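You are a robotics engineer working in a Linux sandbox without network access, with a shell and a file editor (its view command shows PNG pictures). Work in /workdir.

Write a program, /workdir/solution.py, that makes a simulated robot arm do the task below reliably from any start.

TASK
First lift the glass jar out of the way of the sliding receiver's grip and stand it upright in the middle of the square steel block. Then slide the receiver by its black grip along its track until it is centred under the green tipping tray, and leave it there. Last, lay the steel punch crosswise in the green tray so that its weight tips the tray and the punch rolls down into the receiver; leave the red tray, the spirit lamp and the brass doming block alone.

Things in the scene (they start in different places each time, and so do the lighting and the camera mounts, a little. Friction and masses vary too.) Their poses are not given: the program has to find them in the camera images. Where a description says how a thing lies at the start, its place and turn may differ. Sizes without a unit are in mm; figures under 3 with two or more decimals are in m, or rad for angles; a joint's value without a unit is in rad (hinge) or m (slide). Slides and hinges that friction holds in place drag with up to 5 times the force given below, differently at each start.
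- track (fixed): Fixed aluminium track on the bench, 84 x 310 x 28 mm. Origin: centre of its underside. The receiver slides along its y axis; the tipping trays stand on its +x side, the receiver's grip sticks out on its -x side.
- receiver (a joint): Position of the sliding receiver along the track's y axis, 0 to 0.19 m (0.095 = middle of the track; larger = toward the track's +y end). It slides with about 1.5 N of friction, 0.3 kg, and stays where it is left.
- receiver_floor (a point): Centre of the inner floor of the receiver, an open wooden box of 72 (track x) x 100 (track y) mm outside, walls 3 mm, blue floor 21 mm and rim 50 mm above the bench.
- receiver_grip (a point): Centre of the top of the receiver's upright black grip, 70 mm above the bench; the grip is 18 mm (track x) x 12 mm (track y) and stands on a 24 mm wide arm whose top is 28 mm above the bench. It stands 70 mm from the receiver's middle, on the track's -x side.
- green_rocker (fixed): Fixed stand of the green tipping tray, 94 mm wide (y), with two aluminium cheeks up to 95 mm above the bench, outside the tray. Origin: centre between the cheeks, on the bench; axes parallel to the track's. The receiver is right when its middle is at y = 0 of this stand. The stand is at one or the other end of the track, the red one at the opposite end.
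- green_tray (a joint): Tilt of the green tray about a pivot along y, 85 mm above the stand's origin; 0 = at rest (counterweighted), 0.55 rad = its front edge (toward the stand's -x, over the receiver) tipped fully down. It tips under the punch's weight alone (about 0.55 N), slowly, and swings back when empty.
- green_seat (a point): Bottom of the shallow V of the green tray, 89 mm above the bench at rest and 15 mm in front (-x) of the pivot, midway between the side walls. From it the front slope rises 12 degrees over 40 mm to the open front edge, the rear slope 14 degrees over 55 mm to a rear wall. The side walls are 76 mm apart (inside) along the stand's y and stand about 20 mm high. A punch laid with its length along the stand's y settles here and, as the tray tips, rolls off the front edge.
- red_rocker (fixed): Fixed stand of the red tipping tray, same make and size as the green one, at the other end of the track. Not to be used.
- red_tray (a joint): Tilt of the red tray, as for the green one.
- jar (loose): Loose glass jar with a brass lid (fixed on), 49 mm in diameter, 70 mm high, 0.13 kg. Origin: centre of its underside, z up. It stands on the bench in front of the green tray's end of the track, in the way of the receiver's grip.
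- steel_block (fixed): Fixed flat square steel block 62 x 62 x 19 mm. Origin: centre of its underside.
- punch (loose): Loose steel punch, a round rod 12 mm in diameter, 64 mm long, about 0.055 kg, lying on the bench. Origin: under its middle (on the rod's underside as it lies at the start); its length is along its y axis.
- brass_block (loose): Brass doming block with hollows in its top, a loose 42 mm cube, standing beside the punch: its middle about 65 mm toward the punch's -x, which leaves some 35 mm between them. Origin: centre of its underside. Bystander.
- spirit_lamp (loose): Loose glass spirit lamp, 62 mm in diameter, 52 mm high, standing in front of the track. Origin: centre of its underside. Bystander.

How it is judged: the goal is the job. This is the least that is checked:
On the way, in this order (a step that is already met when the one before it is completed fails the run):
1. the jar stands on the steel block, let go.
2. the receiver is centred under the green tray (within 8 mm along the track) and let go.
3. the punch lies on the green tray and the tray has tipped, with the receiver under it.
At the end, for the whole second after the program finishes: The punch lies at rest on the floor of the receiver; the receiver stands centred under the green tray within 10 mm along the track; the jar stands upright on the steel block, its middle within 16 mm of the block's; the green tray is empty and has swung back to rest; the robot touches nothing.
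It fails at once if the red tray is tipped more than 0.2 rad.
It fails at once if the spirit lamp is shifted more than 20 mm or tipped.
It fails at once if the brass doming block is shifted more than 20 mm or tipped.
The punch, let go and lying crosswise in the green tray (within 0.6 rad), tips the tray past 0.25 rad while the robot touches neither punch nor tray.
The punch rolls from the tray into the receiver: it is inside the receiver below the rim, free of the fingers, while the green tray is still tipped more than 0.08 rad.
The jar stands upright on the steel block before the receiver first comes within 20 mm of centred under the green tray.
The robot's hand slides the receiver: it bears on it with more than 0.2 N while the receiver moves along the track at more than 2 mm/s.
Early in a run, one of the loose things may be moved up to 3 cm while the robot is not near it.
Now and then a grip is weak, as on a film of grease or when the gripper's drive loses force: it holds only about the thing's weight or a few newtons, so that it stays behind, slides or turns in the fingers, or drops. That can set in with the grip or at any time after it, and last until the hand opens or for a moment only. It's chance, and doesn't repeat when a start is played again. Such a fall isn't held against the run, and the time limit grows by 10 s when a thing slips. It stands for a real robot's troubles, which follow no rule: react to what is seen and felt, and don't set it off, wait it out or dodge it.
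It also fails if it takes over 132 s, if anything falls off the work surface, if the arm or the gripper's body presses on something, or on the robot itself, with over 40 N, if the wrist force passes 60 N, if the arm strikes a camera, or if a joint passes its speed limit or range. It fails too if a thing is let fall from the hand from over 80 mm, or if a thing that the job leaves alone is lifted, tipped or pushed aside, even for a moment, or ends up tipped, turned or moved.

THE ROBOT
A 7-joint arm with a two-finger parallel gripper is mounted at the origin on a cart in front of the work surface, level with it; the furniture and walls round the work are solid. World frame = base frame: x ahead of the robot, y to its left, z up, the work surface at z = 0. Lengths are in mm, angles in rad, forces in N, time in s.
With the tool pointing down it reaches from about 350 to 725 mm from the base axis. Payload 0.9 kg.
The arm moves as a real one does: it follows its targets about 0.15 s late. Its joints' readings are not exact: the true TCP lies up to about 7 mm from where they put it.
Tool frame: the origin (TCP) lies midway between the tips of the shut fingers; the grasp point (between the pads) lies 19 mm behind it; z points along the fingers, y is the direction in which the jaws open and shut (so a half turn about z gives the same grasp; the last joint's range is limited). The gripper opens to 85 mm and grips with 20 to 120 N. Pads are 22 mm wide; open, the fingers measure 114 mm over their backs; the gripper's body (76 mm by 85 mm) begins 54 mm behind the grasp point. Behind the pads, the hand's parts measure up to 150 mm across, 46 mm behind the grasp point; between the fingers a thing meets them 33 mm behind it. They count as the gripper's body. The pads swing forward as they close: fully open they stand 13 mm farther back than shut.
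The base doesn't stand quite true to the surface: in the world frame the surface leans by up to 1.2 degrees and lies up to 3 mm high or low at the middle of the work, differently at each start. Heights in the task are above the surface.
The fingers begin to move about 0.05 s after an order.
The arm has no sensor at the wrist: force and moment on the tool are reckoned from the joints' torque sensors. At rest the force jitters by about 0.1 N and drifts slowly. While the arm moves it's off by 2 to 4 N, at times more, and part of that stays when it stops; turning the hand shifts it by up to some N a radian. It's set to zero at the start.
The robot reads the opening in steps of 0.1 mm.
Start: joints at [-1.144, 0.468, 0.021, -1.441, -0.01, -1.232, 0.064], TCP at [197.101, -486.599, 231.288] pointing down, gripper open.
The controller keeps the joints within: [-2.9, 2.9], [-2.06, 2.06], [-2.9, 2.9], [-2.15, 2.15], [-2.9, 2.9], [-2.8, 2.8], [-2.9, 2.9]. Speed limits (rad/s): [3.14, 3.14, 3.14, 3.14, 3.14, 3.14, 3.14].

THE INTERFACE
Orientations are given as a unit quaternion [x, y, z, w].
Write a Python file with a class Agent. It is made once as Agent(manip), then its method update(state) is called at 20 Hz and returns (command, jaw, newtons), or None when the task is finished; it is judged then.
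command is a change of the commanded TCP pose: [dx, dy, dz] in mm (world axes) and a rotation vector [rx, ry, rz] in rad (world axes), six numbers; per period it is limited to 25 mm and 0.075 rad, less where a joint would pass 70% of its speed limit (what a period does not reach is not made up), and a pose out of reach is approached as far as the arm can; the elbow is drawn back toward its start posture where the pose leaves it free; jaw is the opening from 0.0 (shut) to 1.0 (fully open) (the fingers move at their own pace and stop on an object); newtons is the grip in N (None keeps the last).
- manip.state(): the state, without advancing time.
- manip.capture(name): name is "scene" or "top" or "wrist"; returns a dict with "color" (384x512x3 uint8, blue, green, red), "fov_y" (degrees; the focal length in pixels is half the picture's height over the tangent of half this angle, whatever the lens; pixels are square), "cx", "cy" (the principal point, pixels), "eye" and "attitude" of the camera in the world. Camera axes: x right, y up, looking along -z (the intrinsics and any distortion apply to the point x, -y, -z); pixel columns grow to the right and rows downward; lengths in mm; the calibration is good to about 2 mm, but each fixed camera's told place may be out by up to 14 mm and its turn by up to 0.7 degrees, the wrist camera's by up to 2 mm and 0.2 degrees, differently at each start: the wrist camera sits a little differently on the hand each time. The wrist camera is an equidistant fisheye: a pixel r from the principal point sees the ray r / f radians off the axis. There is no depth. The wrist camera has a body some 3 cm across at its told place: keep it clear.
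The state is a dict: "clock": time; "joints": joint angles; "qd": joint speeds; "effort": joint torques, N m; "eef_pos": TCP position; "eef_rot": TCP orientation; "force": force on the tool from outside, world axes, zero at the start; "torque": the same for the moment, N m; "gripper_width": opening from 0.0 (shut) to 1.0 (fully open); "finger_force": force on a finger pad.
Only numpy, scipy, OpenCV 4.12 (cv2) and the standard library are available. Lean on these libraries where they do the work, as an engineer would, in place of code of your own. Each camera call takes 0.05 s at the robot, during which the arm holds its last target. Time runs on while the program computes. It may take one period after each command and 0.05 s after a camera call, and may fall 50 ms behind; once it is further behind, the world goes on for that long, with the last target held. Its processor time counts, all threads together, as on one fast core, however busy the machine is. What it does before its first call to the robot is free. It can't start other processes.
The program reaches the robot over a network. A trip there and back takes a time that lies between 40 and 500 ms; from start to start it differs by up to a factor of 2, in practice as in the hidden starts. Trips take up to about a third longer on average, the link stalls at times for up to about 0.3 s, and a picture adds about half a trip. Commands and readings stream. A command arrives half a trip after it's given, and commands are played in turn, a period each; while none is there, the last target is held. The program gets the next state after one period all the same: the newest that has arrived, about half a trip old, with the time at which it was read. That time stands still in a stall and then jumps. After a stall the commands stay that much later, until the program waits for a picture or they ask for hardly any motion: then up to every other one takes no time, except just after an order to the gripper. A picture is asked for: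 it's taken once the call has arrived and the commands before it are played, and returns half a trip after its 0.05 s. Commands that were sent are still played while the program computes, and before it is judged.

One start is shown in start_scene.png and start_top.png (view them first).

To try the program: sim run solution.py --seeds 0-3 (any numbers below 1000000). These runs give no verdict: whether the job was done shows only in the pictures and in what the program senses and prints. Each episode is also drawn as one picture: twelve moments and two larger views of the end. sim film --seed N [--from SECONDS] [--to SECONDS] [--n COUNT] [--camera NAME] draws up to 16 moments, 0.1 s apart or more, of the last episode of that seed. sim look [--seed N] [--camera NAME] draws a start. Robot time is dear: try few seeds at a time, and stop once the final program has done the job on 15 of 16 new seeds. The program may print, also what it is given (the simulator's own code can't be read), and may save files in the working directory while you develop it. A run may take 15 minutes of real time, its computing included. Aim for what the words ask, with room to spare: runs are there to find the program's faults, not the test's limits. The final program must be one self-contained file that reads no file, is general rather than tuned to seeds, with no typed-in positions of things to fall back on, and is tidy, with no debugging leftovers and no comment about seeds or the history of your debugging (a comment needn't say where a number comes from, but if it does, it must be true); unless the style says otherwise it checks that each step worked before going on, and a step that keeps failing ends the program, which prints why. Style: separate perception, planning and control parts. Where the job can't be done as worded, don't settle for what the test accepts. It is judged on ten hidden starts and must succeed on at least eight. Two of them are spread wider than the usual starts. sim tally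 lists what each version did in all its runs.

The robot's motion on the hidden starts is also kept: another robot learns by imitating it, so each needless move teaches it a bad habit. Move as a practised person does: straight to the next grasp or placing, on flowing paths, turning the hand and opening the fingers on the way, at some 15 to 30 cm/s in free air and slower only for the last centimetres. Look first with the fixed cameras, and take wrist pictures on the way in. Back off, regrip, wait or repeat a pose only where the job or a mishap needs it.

View /workdir/start_scene.png

View /workdir/start_top.png

```bash
cd /workdir; ls -la; sim --help; sim run --help; sim look --help; sim film --help; nproc; python3 -V
```

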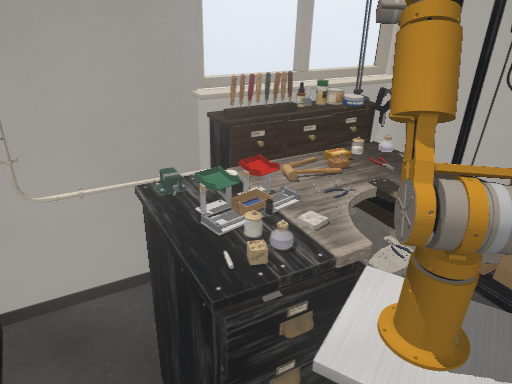

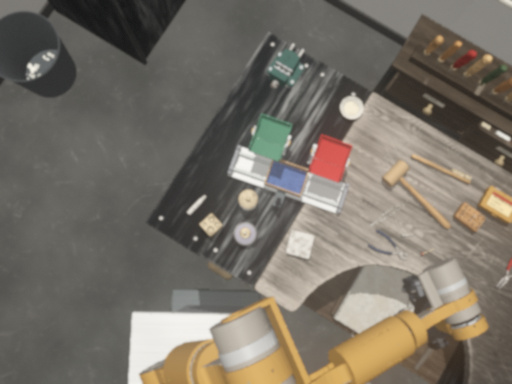

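```text
total 512
drwxr-xr-x  3 agent agent   4096 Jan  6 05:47 .
drwxr-xr-x 23 root  root    4096 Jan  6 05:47 ..
drwxr-xr-x  2 agent agent   4096 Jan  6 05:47 pics
-rw-r--r--  1 agent agent 262668 Jan  1  1970 start_scene.png
-rw-r--r--  1 agent agent 244280 Jan  1  1970 start_top.png
usage: sim [-h] {run,look,film,tally} ...

positional arguments:
  {run,look,film,tally}

options:
  -h, --help            show this help message and exit
usage: sim run [-h] [--seeds SEEDS] [--film] program

positional arguments:
  program

options:
  -h, --help     show this help message and exit
  --seeds SEEDS
  --film
usage: sim look [-h] [--seed SEED] [--camera CAMERA]

options:
  -h, --help       show this help message and exit
  --seed SEED
  --camera CAMERA
usage: sim film [-h] [--seed SEED] [--from START] [--to STOP] [--n N]
                [--camera CAMERA]

options:
  -h, --help       show this help message and exit
  --seed SEED
  --from START
  --to STOP
  --n N
  --camera CAMERA
4
Python 3.13.15
```

```bash
cd /workdir; mkdir -p d; cat > cap.py <<'E'
import numpy as np, pickle, time, os
class Agent:
    def __init__(s, m):
        s.m=m; s.n=0
    def update(s, st):
        d={'st':st}
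        for c in ('top','scene','wrist'):
            d[c]=s.m.capture(c)
            print(c,{k:v for k,v in d[c].items() if k!='color'}, s.m.state()['clock'])
        print(st)
        pickle.dump(d,open('/workdir/d/cap_%d.pkl'%int(abs(d['top']['eye'][0]*1000)),'wb'))
        print('cap_%d.pkl'%int(abs(d['top']['eye'][0]*1000)))
        return None
E
time sim run cap.py --seeds 0-3; ls d pics; time sim look --seed 5 --camera top; sim tally
```

```text
seed 0: ran (2.83 s)
  peaks (forces smoothed over 0.04 s; joint_speed as a share of its limit): {'wrist_N': 0.05, 'joint_speed': 0.0}
  printed:
    top {'fov_y': 39.699773979307885, 'cx': 265.0476460347136, 'cy': 193.21781093397732, 'eye': array([ 307.26920633, -156.34153852, 1391.60100679]), 'attitude': array([-0.04597364,  0.03919385,  0.7070958 , -0.70453232])} 0.3417
    scene {'fov_y': 52.35416631903319, 'cx': 252.31029425675965, 'cy': 193.5021080705919, 'eye': array([ 23.99961059, 608.89940972, 546.11107805]), 'attitude': array([-0.12750899,  0.49975081,  0.83597796, -0.18743384])} 0.875
    wrist {'fov_y': 65.70646984690485, 'cx': 256.0763413203669, 'cy': 194.21744728058556, 'eye': array([ 240.08622472, -542.26414329,  374.10731323]), 'attitude': array([ 0.02546965, -0.13297752,  0.97258677, -0.18905887])} 1.3583
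    {'clock': 0.0, 'joints': array([-1.1435985 ,  0.46902911,  0.0205656 , -1.44198141, -0.00968269,
           -1.23201865,  0.06440644]), 'qd': array([-1.37065863e-03, -9.20203899e-04, -1.49407411e-03,  5.76288440e-03,
            9.54369287e-04,  1.30494080e-03, -5.46913311e-05]), 'effort': array([ -0.16397349, -27.07224369,  -0.95261399,  10.60091385,
            -0.50822317,   0.040024  ,   0.03889421]), 'eef_pos': array([ 197.03327271, -486.29961007,  230.7302264 ]), 'eef_rot': array([ 8.29288240e-01, -5.58820688e-01, -5.34382426e-04, -4.09458838e-04]), 'force': array([0., 0., 0.]), 'torque': array([-0.00348707, -0.00225557, -0.00524511]), 'finger_force': 0.0, 'gripper_width': 1.000526932084309}
    cap_307269.pkl
seed 1: ran (2.67 s)
  peaks (forces smoothed over 0.04 s; joint_speed as a share of its limit): {'wrist_N': 0.02, 'joint_speed': 0.0}
  printed:
    top {'fov_y': 39.699773979307885, 'cx': 265.0476460347136, 'cy': 193.21781093397732, 'eye': array([ 319.50424764, -147.01188295, 1380.16098357]), 'attitude': array([-0.02783121,  0.02903659,  0.71317997, -0.69982614])} 0.3083
    scene {'fov_y': 52.35416631903319, 'cx': 252.31029425675965, 'cy': 193.5021080705919, 'eye': array([ 52.2588869 , 636.23386064, 535.38766313]), 'attitude': array([-0.12540723,  0.50017242,  0.82905648, -0.21625431])} 0.7583
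    wrist {'fov_y': 65.70646984690485, 'cx': 256.0763413203669, 'cy': 194.21744728058556, 'eye': array([ 240.01615945, -542.15370982,  373.40924462]), 'attitude': array([ 0.02564712, -0.13366579,  0.97249416, -0.18902588])} 1.2417
    {'clock': 0.0, 'joints': array([-1.14361153,  0.46904434,  0.02054878, -1.44212521, -0.00968984,
           -1.23200492,  0.06439832]), 'qd': array([-1.27942781e-03, -4.65821870e-06,  1.47706925e-03,  1.07805105e-03,
            6.49690213e-04,  1.22139268e-03,  4.47242220e-04]), 'effort': array([  0.27954679, -21.14095   ,  -0.7524208 ,   8.34895689,
            -0.43496822,   0.04960549,   0.03823113]), 'eef_pos': array([ 196.99348165, -486.25441203,  230.6767734 ]), 'eef_rot': array([ 8.29283666e-01, -5.58827385e-01, -6.00570409e-04, -4.40324173e-04]), 'force': array([0., 0., 0.]), 'torque': array([ 0.00517593, -0.01184228,  0.00350366]), 'finger_force': 0.0, 'gripper_width': 1.000526932084309}
    cap_319504.pkl
seed 2: ran (2.77 s)
  peaks (forces smoothed over 0.04 s; joint_speed as a share of its limit): {'wrist_N': 0.01, 'joint_speed': 0.0}
  printed:
    top {'fov_y': 39.699773979307885, 'cx': 265.0476460347136, 'cy': 193.21781093397732, 'eye': array([ 284.97563029, -179.50853673, 1414.41458404]), 'attitude': array([-0.05124097,  0.03676629,  0.71685558, -0.69436351])} 0.3417
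    scene {'fov_y': 52.35416631903319, 'cx': 252.31029425675965, 'cy': 193.5021080705919, 'eye': array([ 14.68087291, 613.58904792, 544.0100097 ]), 'attitude': array([-0.12862663,  0.49484761,  0.83410071, -0.20701941])} 0.8333
    wrist {'fov_y': 65.70646984690485, 'cx': 256.0763413203669, 'cy': 194.21744728058556, 'eye': array([ 240.03365459, -542.14536295,  373.41017625]), 'attitude': array([ 0.02564149, -0.13366745,  0.97249109, -0.18904127])} 1.325
    {'clock': 0.0, 'joints': array([-1.14358485,  0.46904088,  0.02056507, -1.44212337, -0.00968418,
           -1.23200378,  0.06440111]), 'qd': array([ 0.000775  ,  0.00065516,  0.00107702, -0.00100599,  0.00076358,
            0.00052804,  0.00031251]), 'effort': array([-2.68002594e-01, -2.10688275e+01, -1.03840297e+00,  8.32252387e+00,
           -5.04897877e-01,  4.41439138e-02, -6.78820725e-03]), 'eef_pos': array([ 197.01603705, -486.24745809,  230.67826056]), 'eef_rot': array([ 8.29293878e-01, -5.58812235e-01, -5.94552491e-04, -4.44094656e-04]), 'force': array([0., 0., 0.]), 'torque': array([ 0.00130354,  0.00680065, -0.00370389]), 'finger_force': 0.0, 'gripper_width': 1.000526932084309}
    cap_284975.pkl
seed 3: ran (2.9 s)
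  peaks (forces smoothed over 0.04 s; joint_speed as a share of its limit): {'wrist_N': 0.07, 'joint_speed': 0.0}
  printed:
    top {'fov_y': 39.699773979307885, 'cx': 265.0476460347136, 'cy': 193.21781093397732, 'eye': array([ 276.35495626, -167.89741695, 1403.36416753]), 'attitude': array([-0.04549703,  0.0422149 ,  0.71011615, -0.7013437 ])} 0.3667
    scene {'fov_y': 52.35416631903319, 'cx': 252.31029425675965, 'cy': 193.5021080705919, 'eye': array([ 18.08756659, 631.46959018, 533.89561211]), 'attitude': array([-0.13125314,  0.50767219,  0.82438058, -0.21316244])} 0.875
    wrist {'fov_y': 65.70646984690485, 'cx': 256.0763413203669, 'cy': 194.21744728058556, 'eye': array([ 240.09726772, -542.25880005,  374.10755924]), 'attitude': array([ 0.02546546, -0.13297617,  0.97258509, -0.18906902])} 1.45
    {'clock': 0.0, 'joints': array([-1.14358189,  0.46904428,  0.02056978, -1.44201257, -0.00966982,
           -1.23200195,  0.06440259]), 'qd': array([ 1.69396776e-04,  5.30619951e-04, -1.59857985e-04,  4.00378043e-03,
           -1.82440085e-05,  1.51145062e-04, -4.28348519e-05]), 'effort': array([ -0.41318196, -27.41901951,  -1.15159833,  10.53968297,
            -0.52317071,   0.04302822,   0.04703465]), 'eef_pos': array([ 197.0430783 , -486.28653213,  230.7114955 ]), 'eef_rot': array([ 8.29293874e-01, -5.58812309e-01, -5.43502480e-04, -4.23157675e-04]), 'force': array([0., 0., 0.]), 'torque': array([-0.0034448 , -0.0047889 , -0.00732306]), 'finger_force': 0.0, 'gripper_width': 1.000526932084309}
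    cap_276354.pkl
4 run
d:
cap_276354.pkl
cap_284975.pkl
cap_307269.pkl
cap_319504.pkl

pics:
picture: /workdir/pics/look_1.png
version 1, cap.py: 4 runs, on seeds 0-3; peak wrist force 0 N, highest fall 0 mm, largest shift of a thing to be left alone 0 mm
The program as it stands hasn't run.

real	0m13.309s
user	0m0.060s
sys	0m0.010s

real	0m5.176s
user	0m0.047s
sys	0m0.013s
```

```bash
cd /workdir; cat > cap.py <<'E'
import numpy as np, pickle, time, os
class Agent:
    def __init__(s, m):
        s.m=m; s.n=0
    def update(s, st):
        d={'st':st}
        for c in ('top','scene'):
            d[c]=s.m.capture(c)
        pickle.dump(d,open('/workdir/d/cap_%d.pkl'%int(abs(d['top']['eye'][0]*1000)),'wb'))
        print('cap_%d.pkl'%int(abs(d['top']['eye'][0]*1000)))
        return None
E
i=0; for f in 307269 319504 284975 276354; do mv d/cap_$f.pkl d/s$i.pkl; i=$((i+1)); done
sim run cap.py --seeds 4-15 > o.txt; i=4; for f in $(grep -o 'cap_.*pkl' o.txt); do mv d/$f d/s$i.pkl; i=$((i+1)); done; ls d; head o.txt
python3 - <<'E'
import pickle,cv2,numpy as np
D=[pickle.load(open(f'd/s{i}.pkl','rb')) for i in range(16)]
def grid(L,n): return np.vstack([np.hstack(L[i:i+n]) for i in range(0,len(L),n)])
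cv2.imwrite('t.png',grid([cv2.resize(d['top']['color'][40:340,110:460],None,fx=1.4,fy=1.4,interpolation=cv2.INTER_CUBIC) for d in D],4))
cv2.imwrite('s.png',grid([cv2.resize(d['scene']['color'][100:330,130:420],None,fx=1.7,fy=1.7,interpolation=cv2.INTER_CUBIC) for d in D],4))
cv2.imwrite('w.png',grid([d['wrist']['color'] for d in D[:4]],2))
E
```

View /workdir/t.png

View /workdir/s.png

View /workdir/w.png

```text
s0.pkl
s1.pkl
s10.pkl
s11.pkl
s12.pkl
s13.pkl
s14.pkl
s15.pkl
s2.pkl
s3.pkl
s4.pkl
s5.pkl
s6.pkl
s7.pkl
s8.pkl
s9.pkl
seed 4: ran (2.51 s)
  peaks (forces smoothed over 0.04 s; joint_speed as a share of its limit): {'wrist_N': 0.04, 'joint_speed': 0.0}
  printed:
    cap_316626.pkl
seed 5: ran (2.44 s)
  peaks (forces smoothed over 0.04 s; joint_speed as a share of its limit): {'wrist_N': 0.06, 'joint_speed': 0.0}
  printed:
    cap_277952.pkl
seed 6: ran (2.29 s)
  peaks (forces smoothed over 0.04 s; joint_speed as a share of its limit): {'wrist_N': 0.06, 'joint_speed': 0.0}
```

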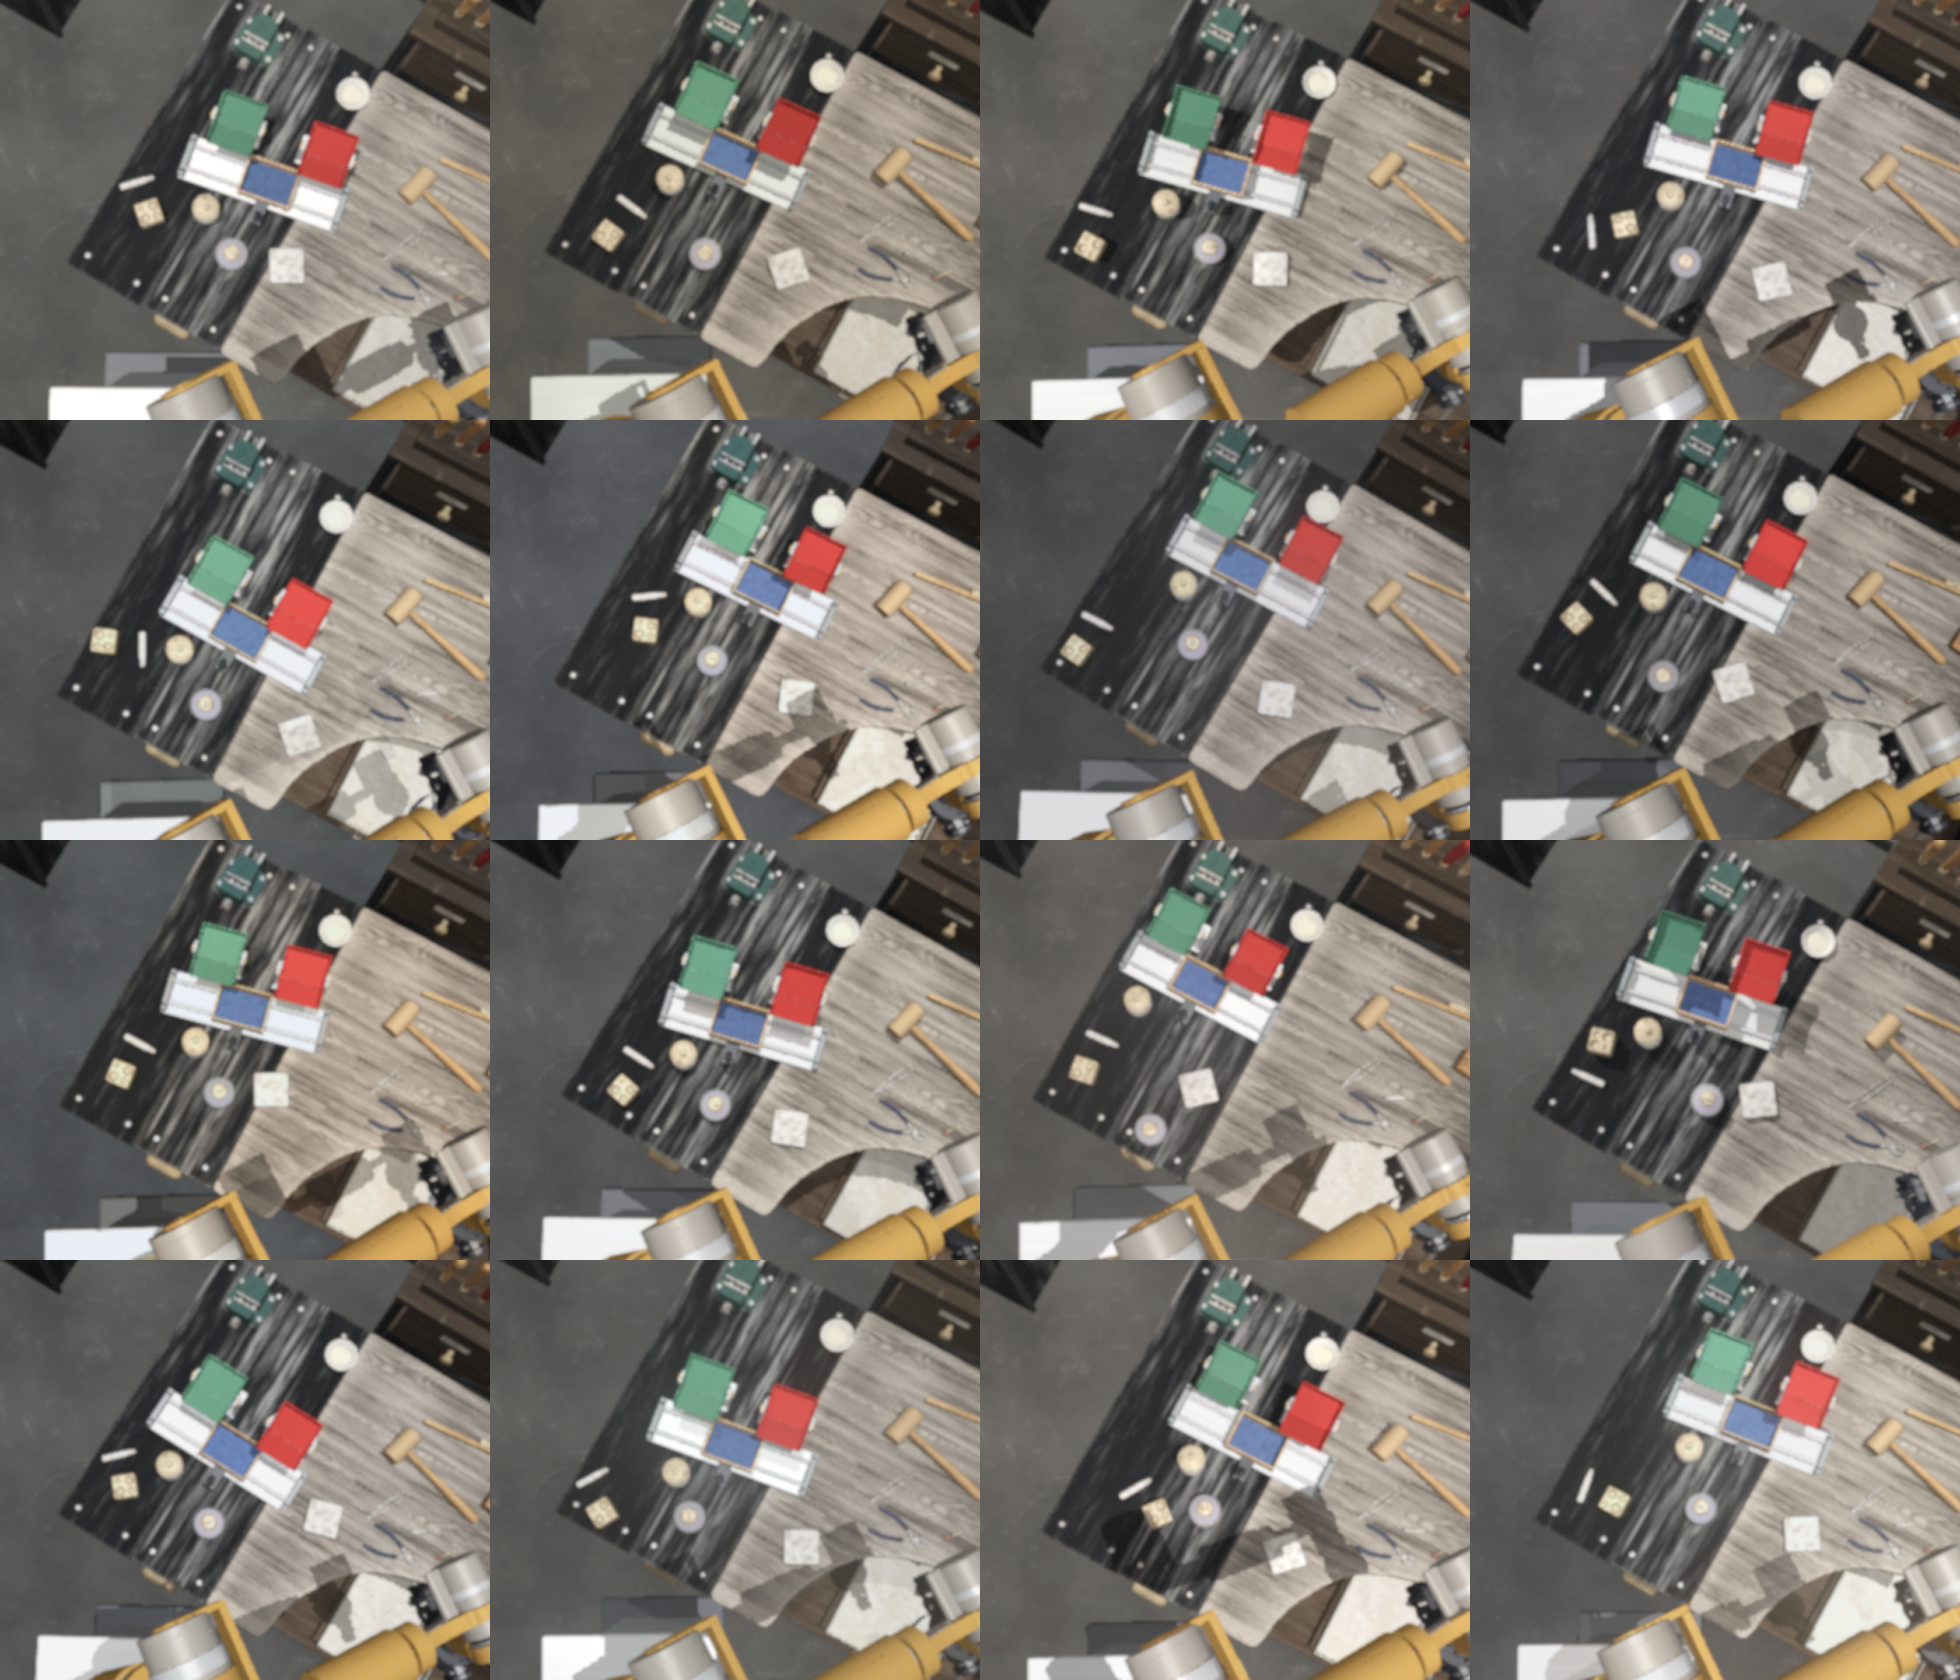

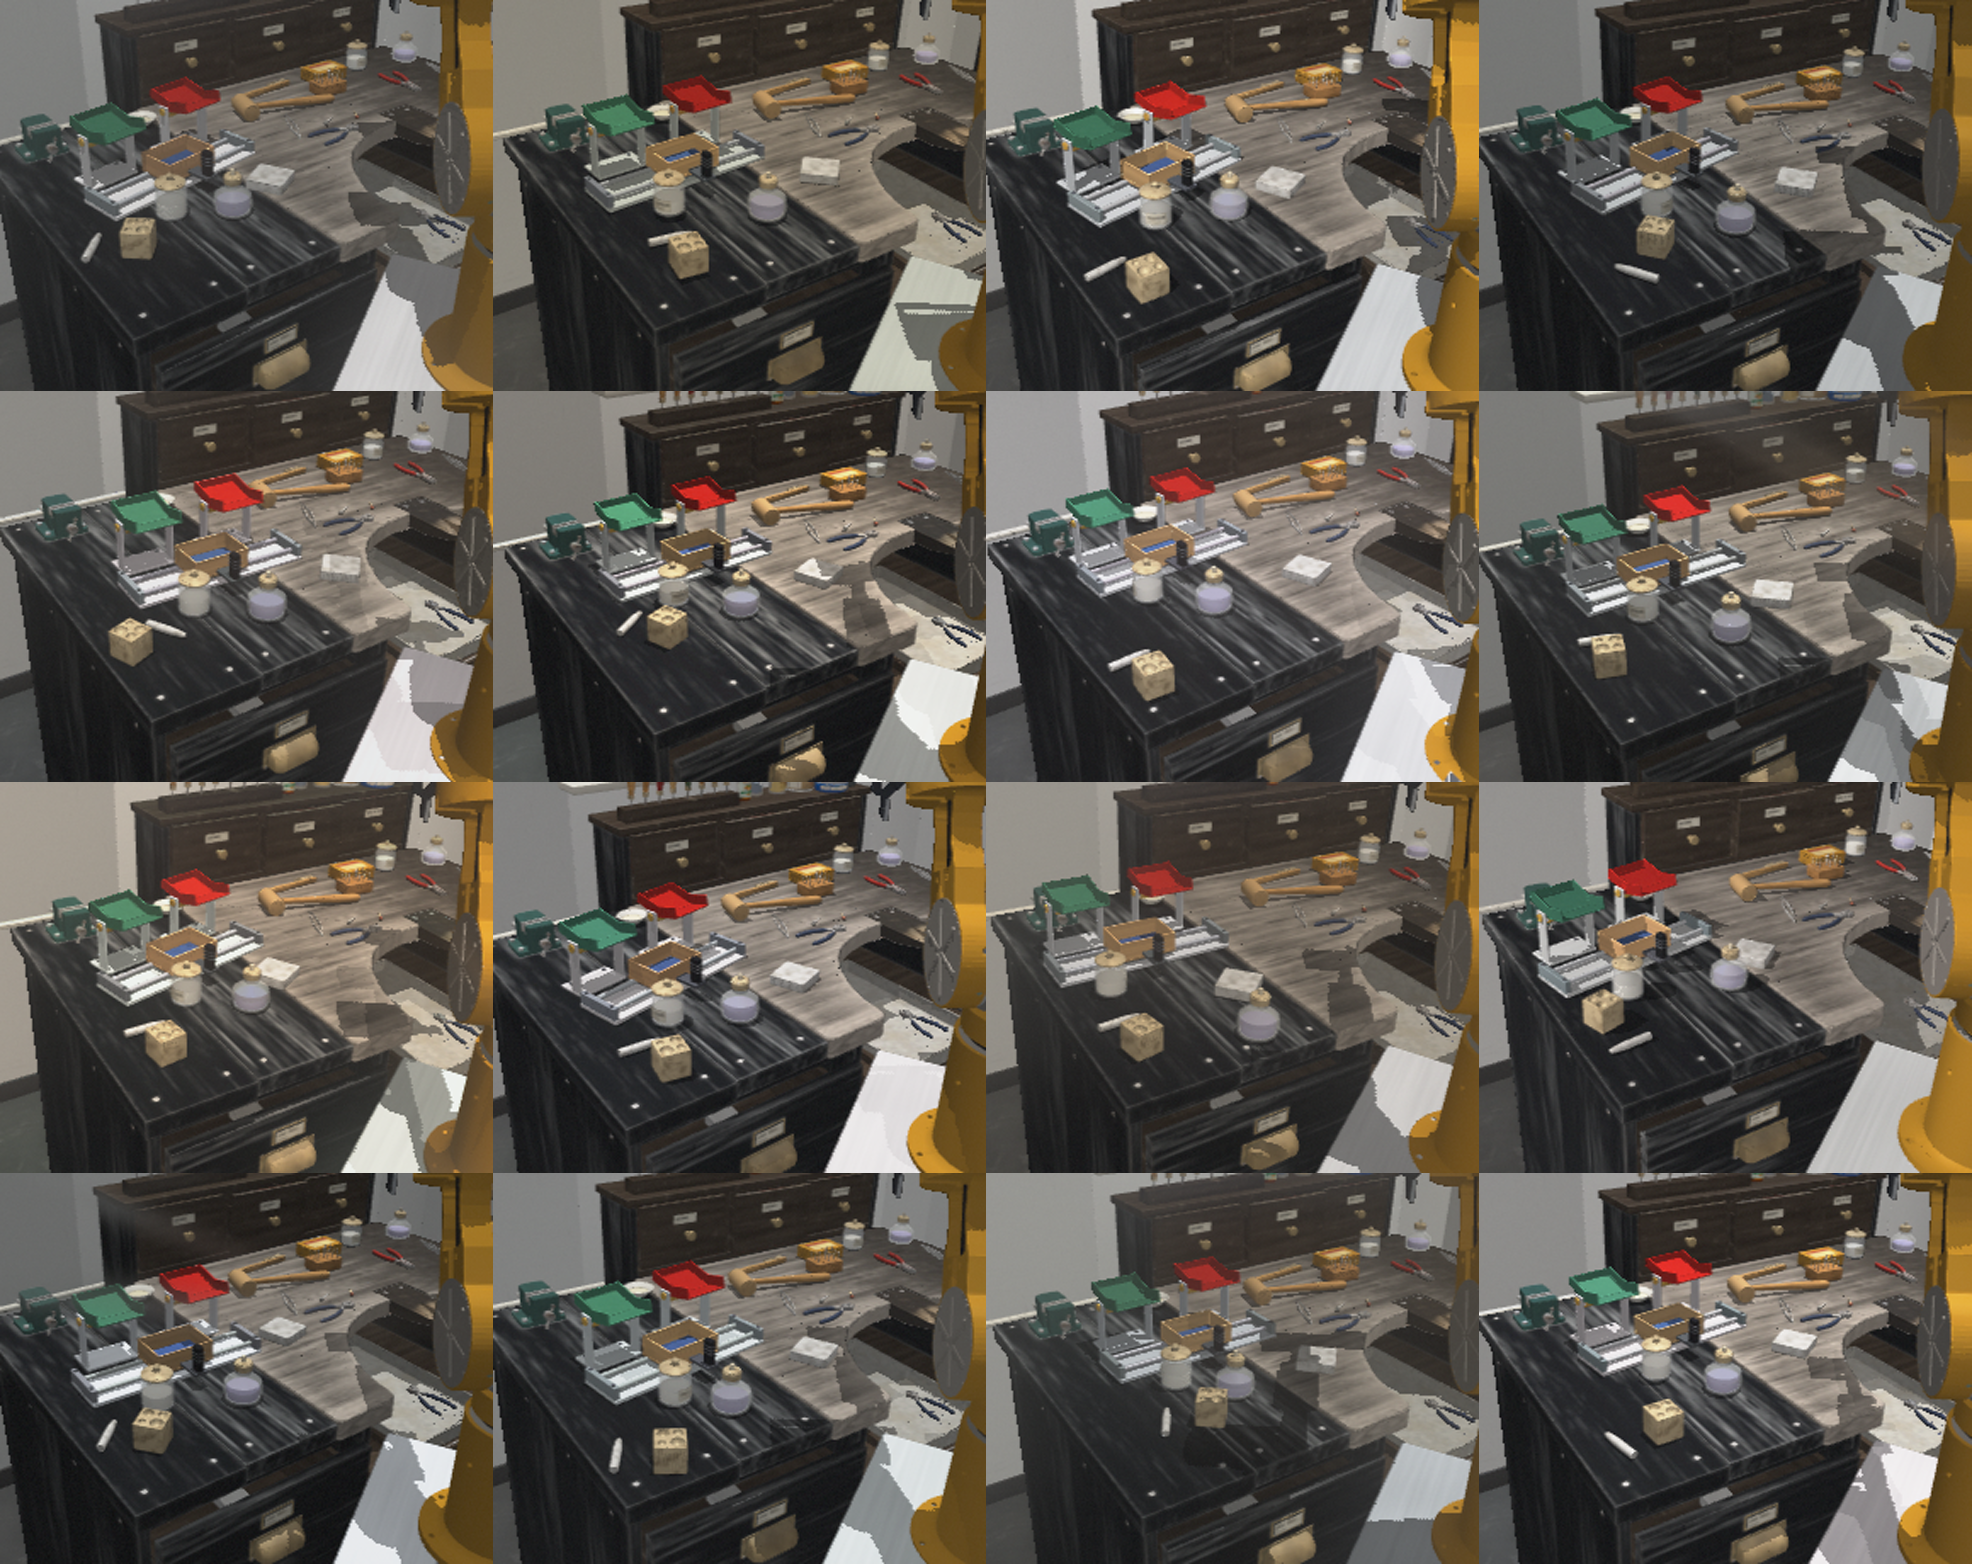

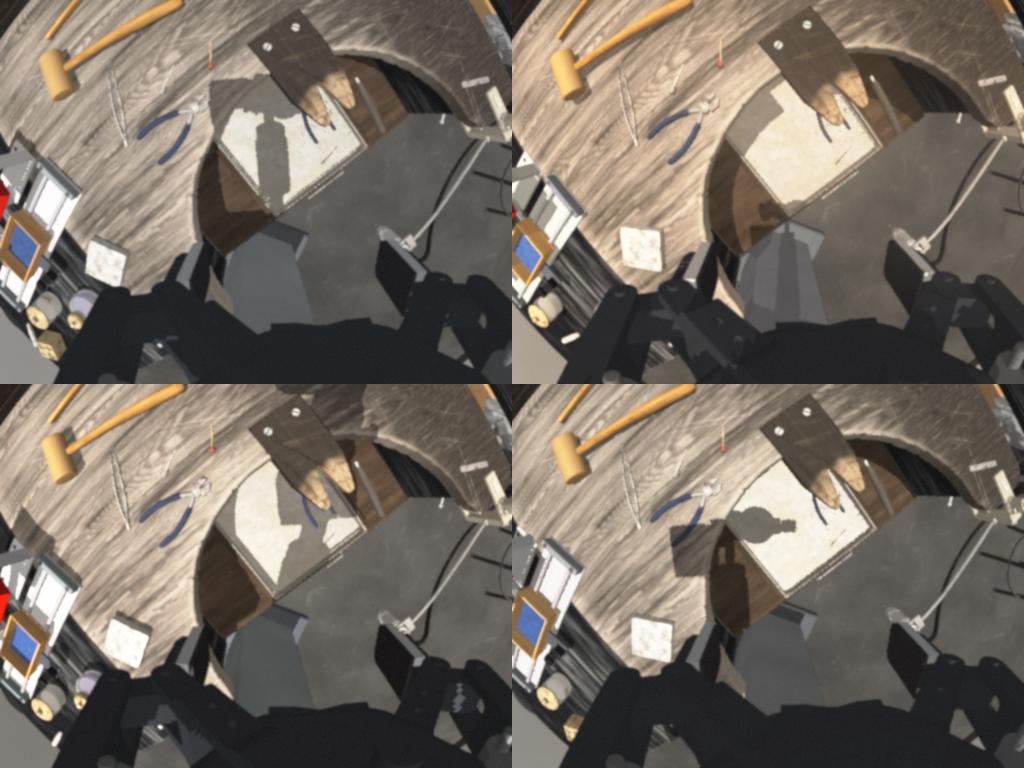

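```bash
cd /workdir; cat > u.py <<'E'
import pickle,cv2,numpy as np
from scipy.spatial.transform import Rotation as R
np.set_printoptions(precision=2,suppress=True,linewidth=160)
def grid(L,n):
    L=list(L)
    while len(L)%n: L.append(np.zeros_like(L[0]))
    return np.vstack([np.hstack(L[i:i+n]) for i in range(0,len(L),n)])
class Cam:
    def __init__(s,d,fish):
        s.im=d['color'];s.f=192/np.tan(np.radians(d['fov_y'])/2);s.c=np.array([d['cx'],d['cy']]);s.e=d['eye'];s.R=R.from_quat(d['attitude']).as_matrix()*[1,-1,-1];s.fish=fish
    def proj(s,P):
        p=(np.asarray(P,float)-s.e)@s.R
        if s.fish:
            r=np.hypot(p[...,0],p[...,1]);k=np.arctan2(r,p[...,2])/np.maximum(r,1e-9)
        else:k=1/p[...,2]
        return s.c+s.f*p[...,:2]*k[...,None]
    def ray(s,uv):
        q=(np.asarray(uv,float)-s.c)/s.f
        if s.fish:
            t=np.linalg.norm(q);d=np.r_[q*np.sin(t)/t,np.cos(t)]
        else:d=np.r_[q,1]
        return s.R@d/np.linalg.norm(d)
    def hit(s,uv,z):
        d=s.ray(uv);return s.e+d*(z-s.e[2])/d[2]
E
python3 - <<'E'
from u import *
L=[]
for i in range(16):
    d=pickle.load(open(f'd/s{i}.pkl','rb'));c=Cam(d['top'],0)
    if i==0:
        w=Cam(d['wrist'],1);Rt=R.from_quat(d['st']['eef_rot']).as_matrix();print(Rt.T@(w.e-d['st']['eef_pos']),Rt.T@w.R)
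    h=cv2.cvtColor(c.im,cv2.COLOR_BGR2HSV);H,S,V=cv2.split(h)
    o=[]
    for m,z in (((H>60)&(H<80)&(S>60)&(V>70),100),(((H<5)|(H>174))&(S>130)&(V>70),100),((H>103)&(H<120)&(S>80)&(V>80),21)):
        n,l,st,ce=cv2.connectedComponentsWithStats(m.astype(np.uint8));k=1+st[1:,4].argmax();o.append(c.hit(ce[k],z))
    g,r,b=o;y=(g-r)/np.linalg.norm(g-r);x=np.array([y[1],-y[0],0]);m=(g+r)/2
    print(i,g,np.linalg.norm(g-r).round(1),np.degrees(np.arctan2(x[1],x[0])).round(1),b,((b-m)@x).round(1),((b-m)@y).round(1))
    X,Y=np.mgrid[80:-370:-1,320:-280:-1];P=m*[1,1,0]+X[...,None]*x+Y[...,None]*y+[0,0,20]
    uv=c.proj(P).astype(np.float32);L.append(cv2.resize(cv2.remap(c.im,uv,None,cv2.INTER_CUBIC),None,fx=.8,fy=.8))
cv2.imwrite('t.png',grid(L,4))
E
```

View /workdir/t.png

```text
[  67.84  -18.9  -143.47] [[-0.   -0.96 -0.27]
 [ 1.   -0.   -0.  ]
 [ 0.   -0.27  0.96]]
0 [ 629.73 -179.24  100.  ] 169.8 -20.1 [ 534.47 -238.68   21.  ] -69.0 -3.7
1 [ 633.97 -151.66  100.  ] 157.9 -25.5 [ 537.37 -193.94   21.  ] -68.9 -0.9
2 [ 630.87 -149.61  100.  ] 169.0 -18.1 [ 541.53 -200.82   21.  ] -69.0 8.1
3 [ 634.71 -179.89  100.  ] 164.7 -17.1 [ 541.6  -253.98   21.  ] -67.2 -15.9
4 [ 574.65 -171.3   100.  ] 156.5 -31.6 [ 472.61 -205.4    21.  ] -69.0 -4.2
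5 [ 651.   -218.57  100.  ] 154.3 -28.2 [ 548.48 -269.08   21.  ] -66.5 -15.8
6 [ 676.   -212.11  100.  ] 173.8 -26.8 [ 581.   -249.06   21.  ] -68.1 11.1
7 [ 655.93 -186.54  100.  ] 167.0 -27.6 [ 563.19 -221.25   21.  ] -66.1 9.8
8 [ 638.28 -176.73  100.  ] 159.2 -16.7 [ 553.43 -220.83   21.  ] -68.6 12.9
9 [ 619.59 -135.02  100.  ] 172.0 -16.2 [ 530.24 -195.25   21.  ] -68.9 3.2
10 [ 687.81 -146.66  100.  ] 157.7 -30.2 [ 586.24 -183.43   21.  ] -69.3 -4.0
11 [ 651.74 -128.85  100.  ] 158.0 -18.7 [ 560.43 -188.41   21.  ] -67.4 -6.7
12 [ 606.37 -145.58  100.  ] 160.0 -31.7 [ 506.24 -179.72   21.  ] -67.3 -1.6
13 [ 603.34 -138.93  100.  ] 156.6 -21.8 [ 507.94 -188.96   21.  ] -70.0 -3.6
14 [ 638.56 -200.18  100.  ] 163.1 -28.3 [ 533.3  -255.91   21.  ] -66.2 -17.4
15 [ 647.94 -208.06  100.  ] 161.4 -22.8 [ 551.24 -260.19   21.  ] -69.0 -4.8
```

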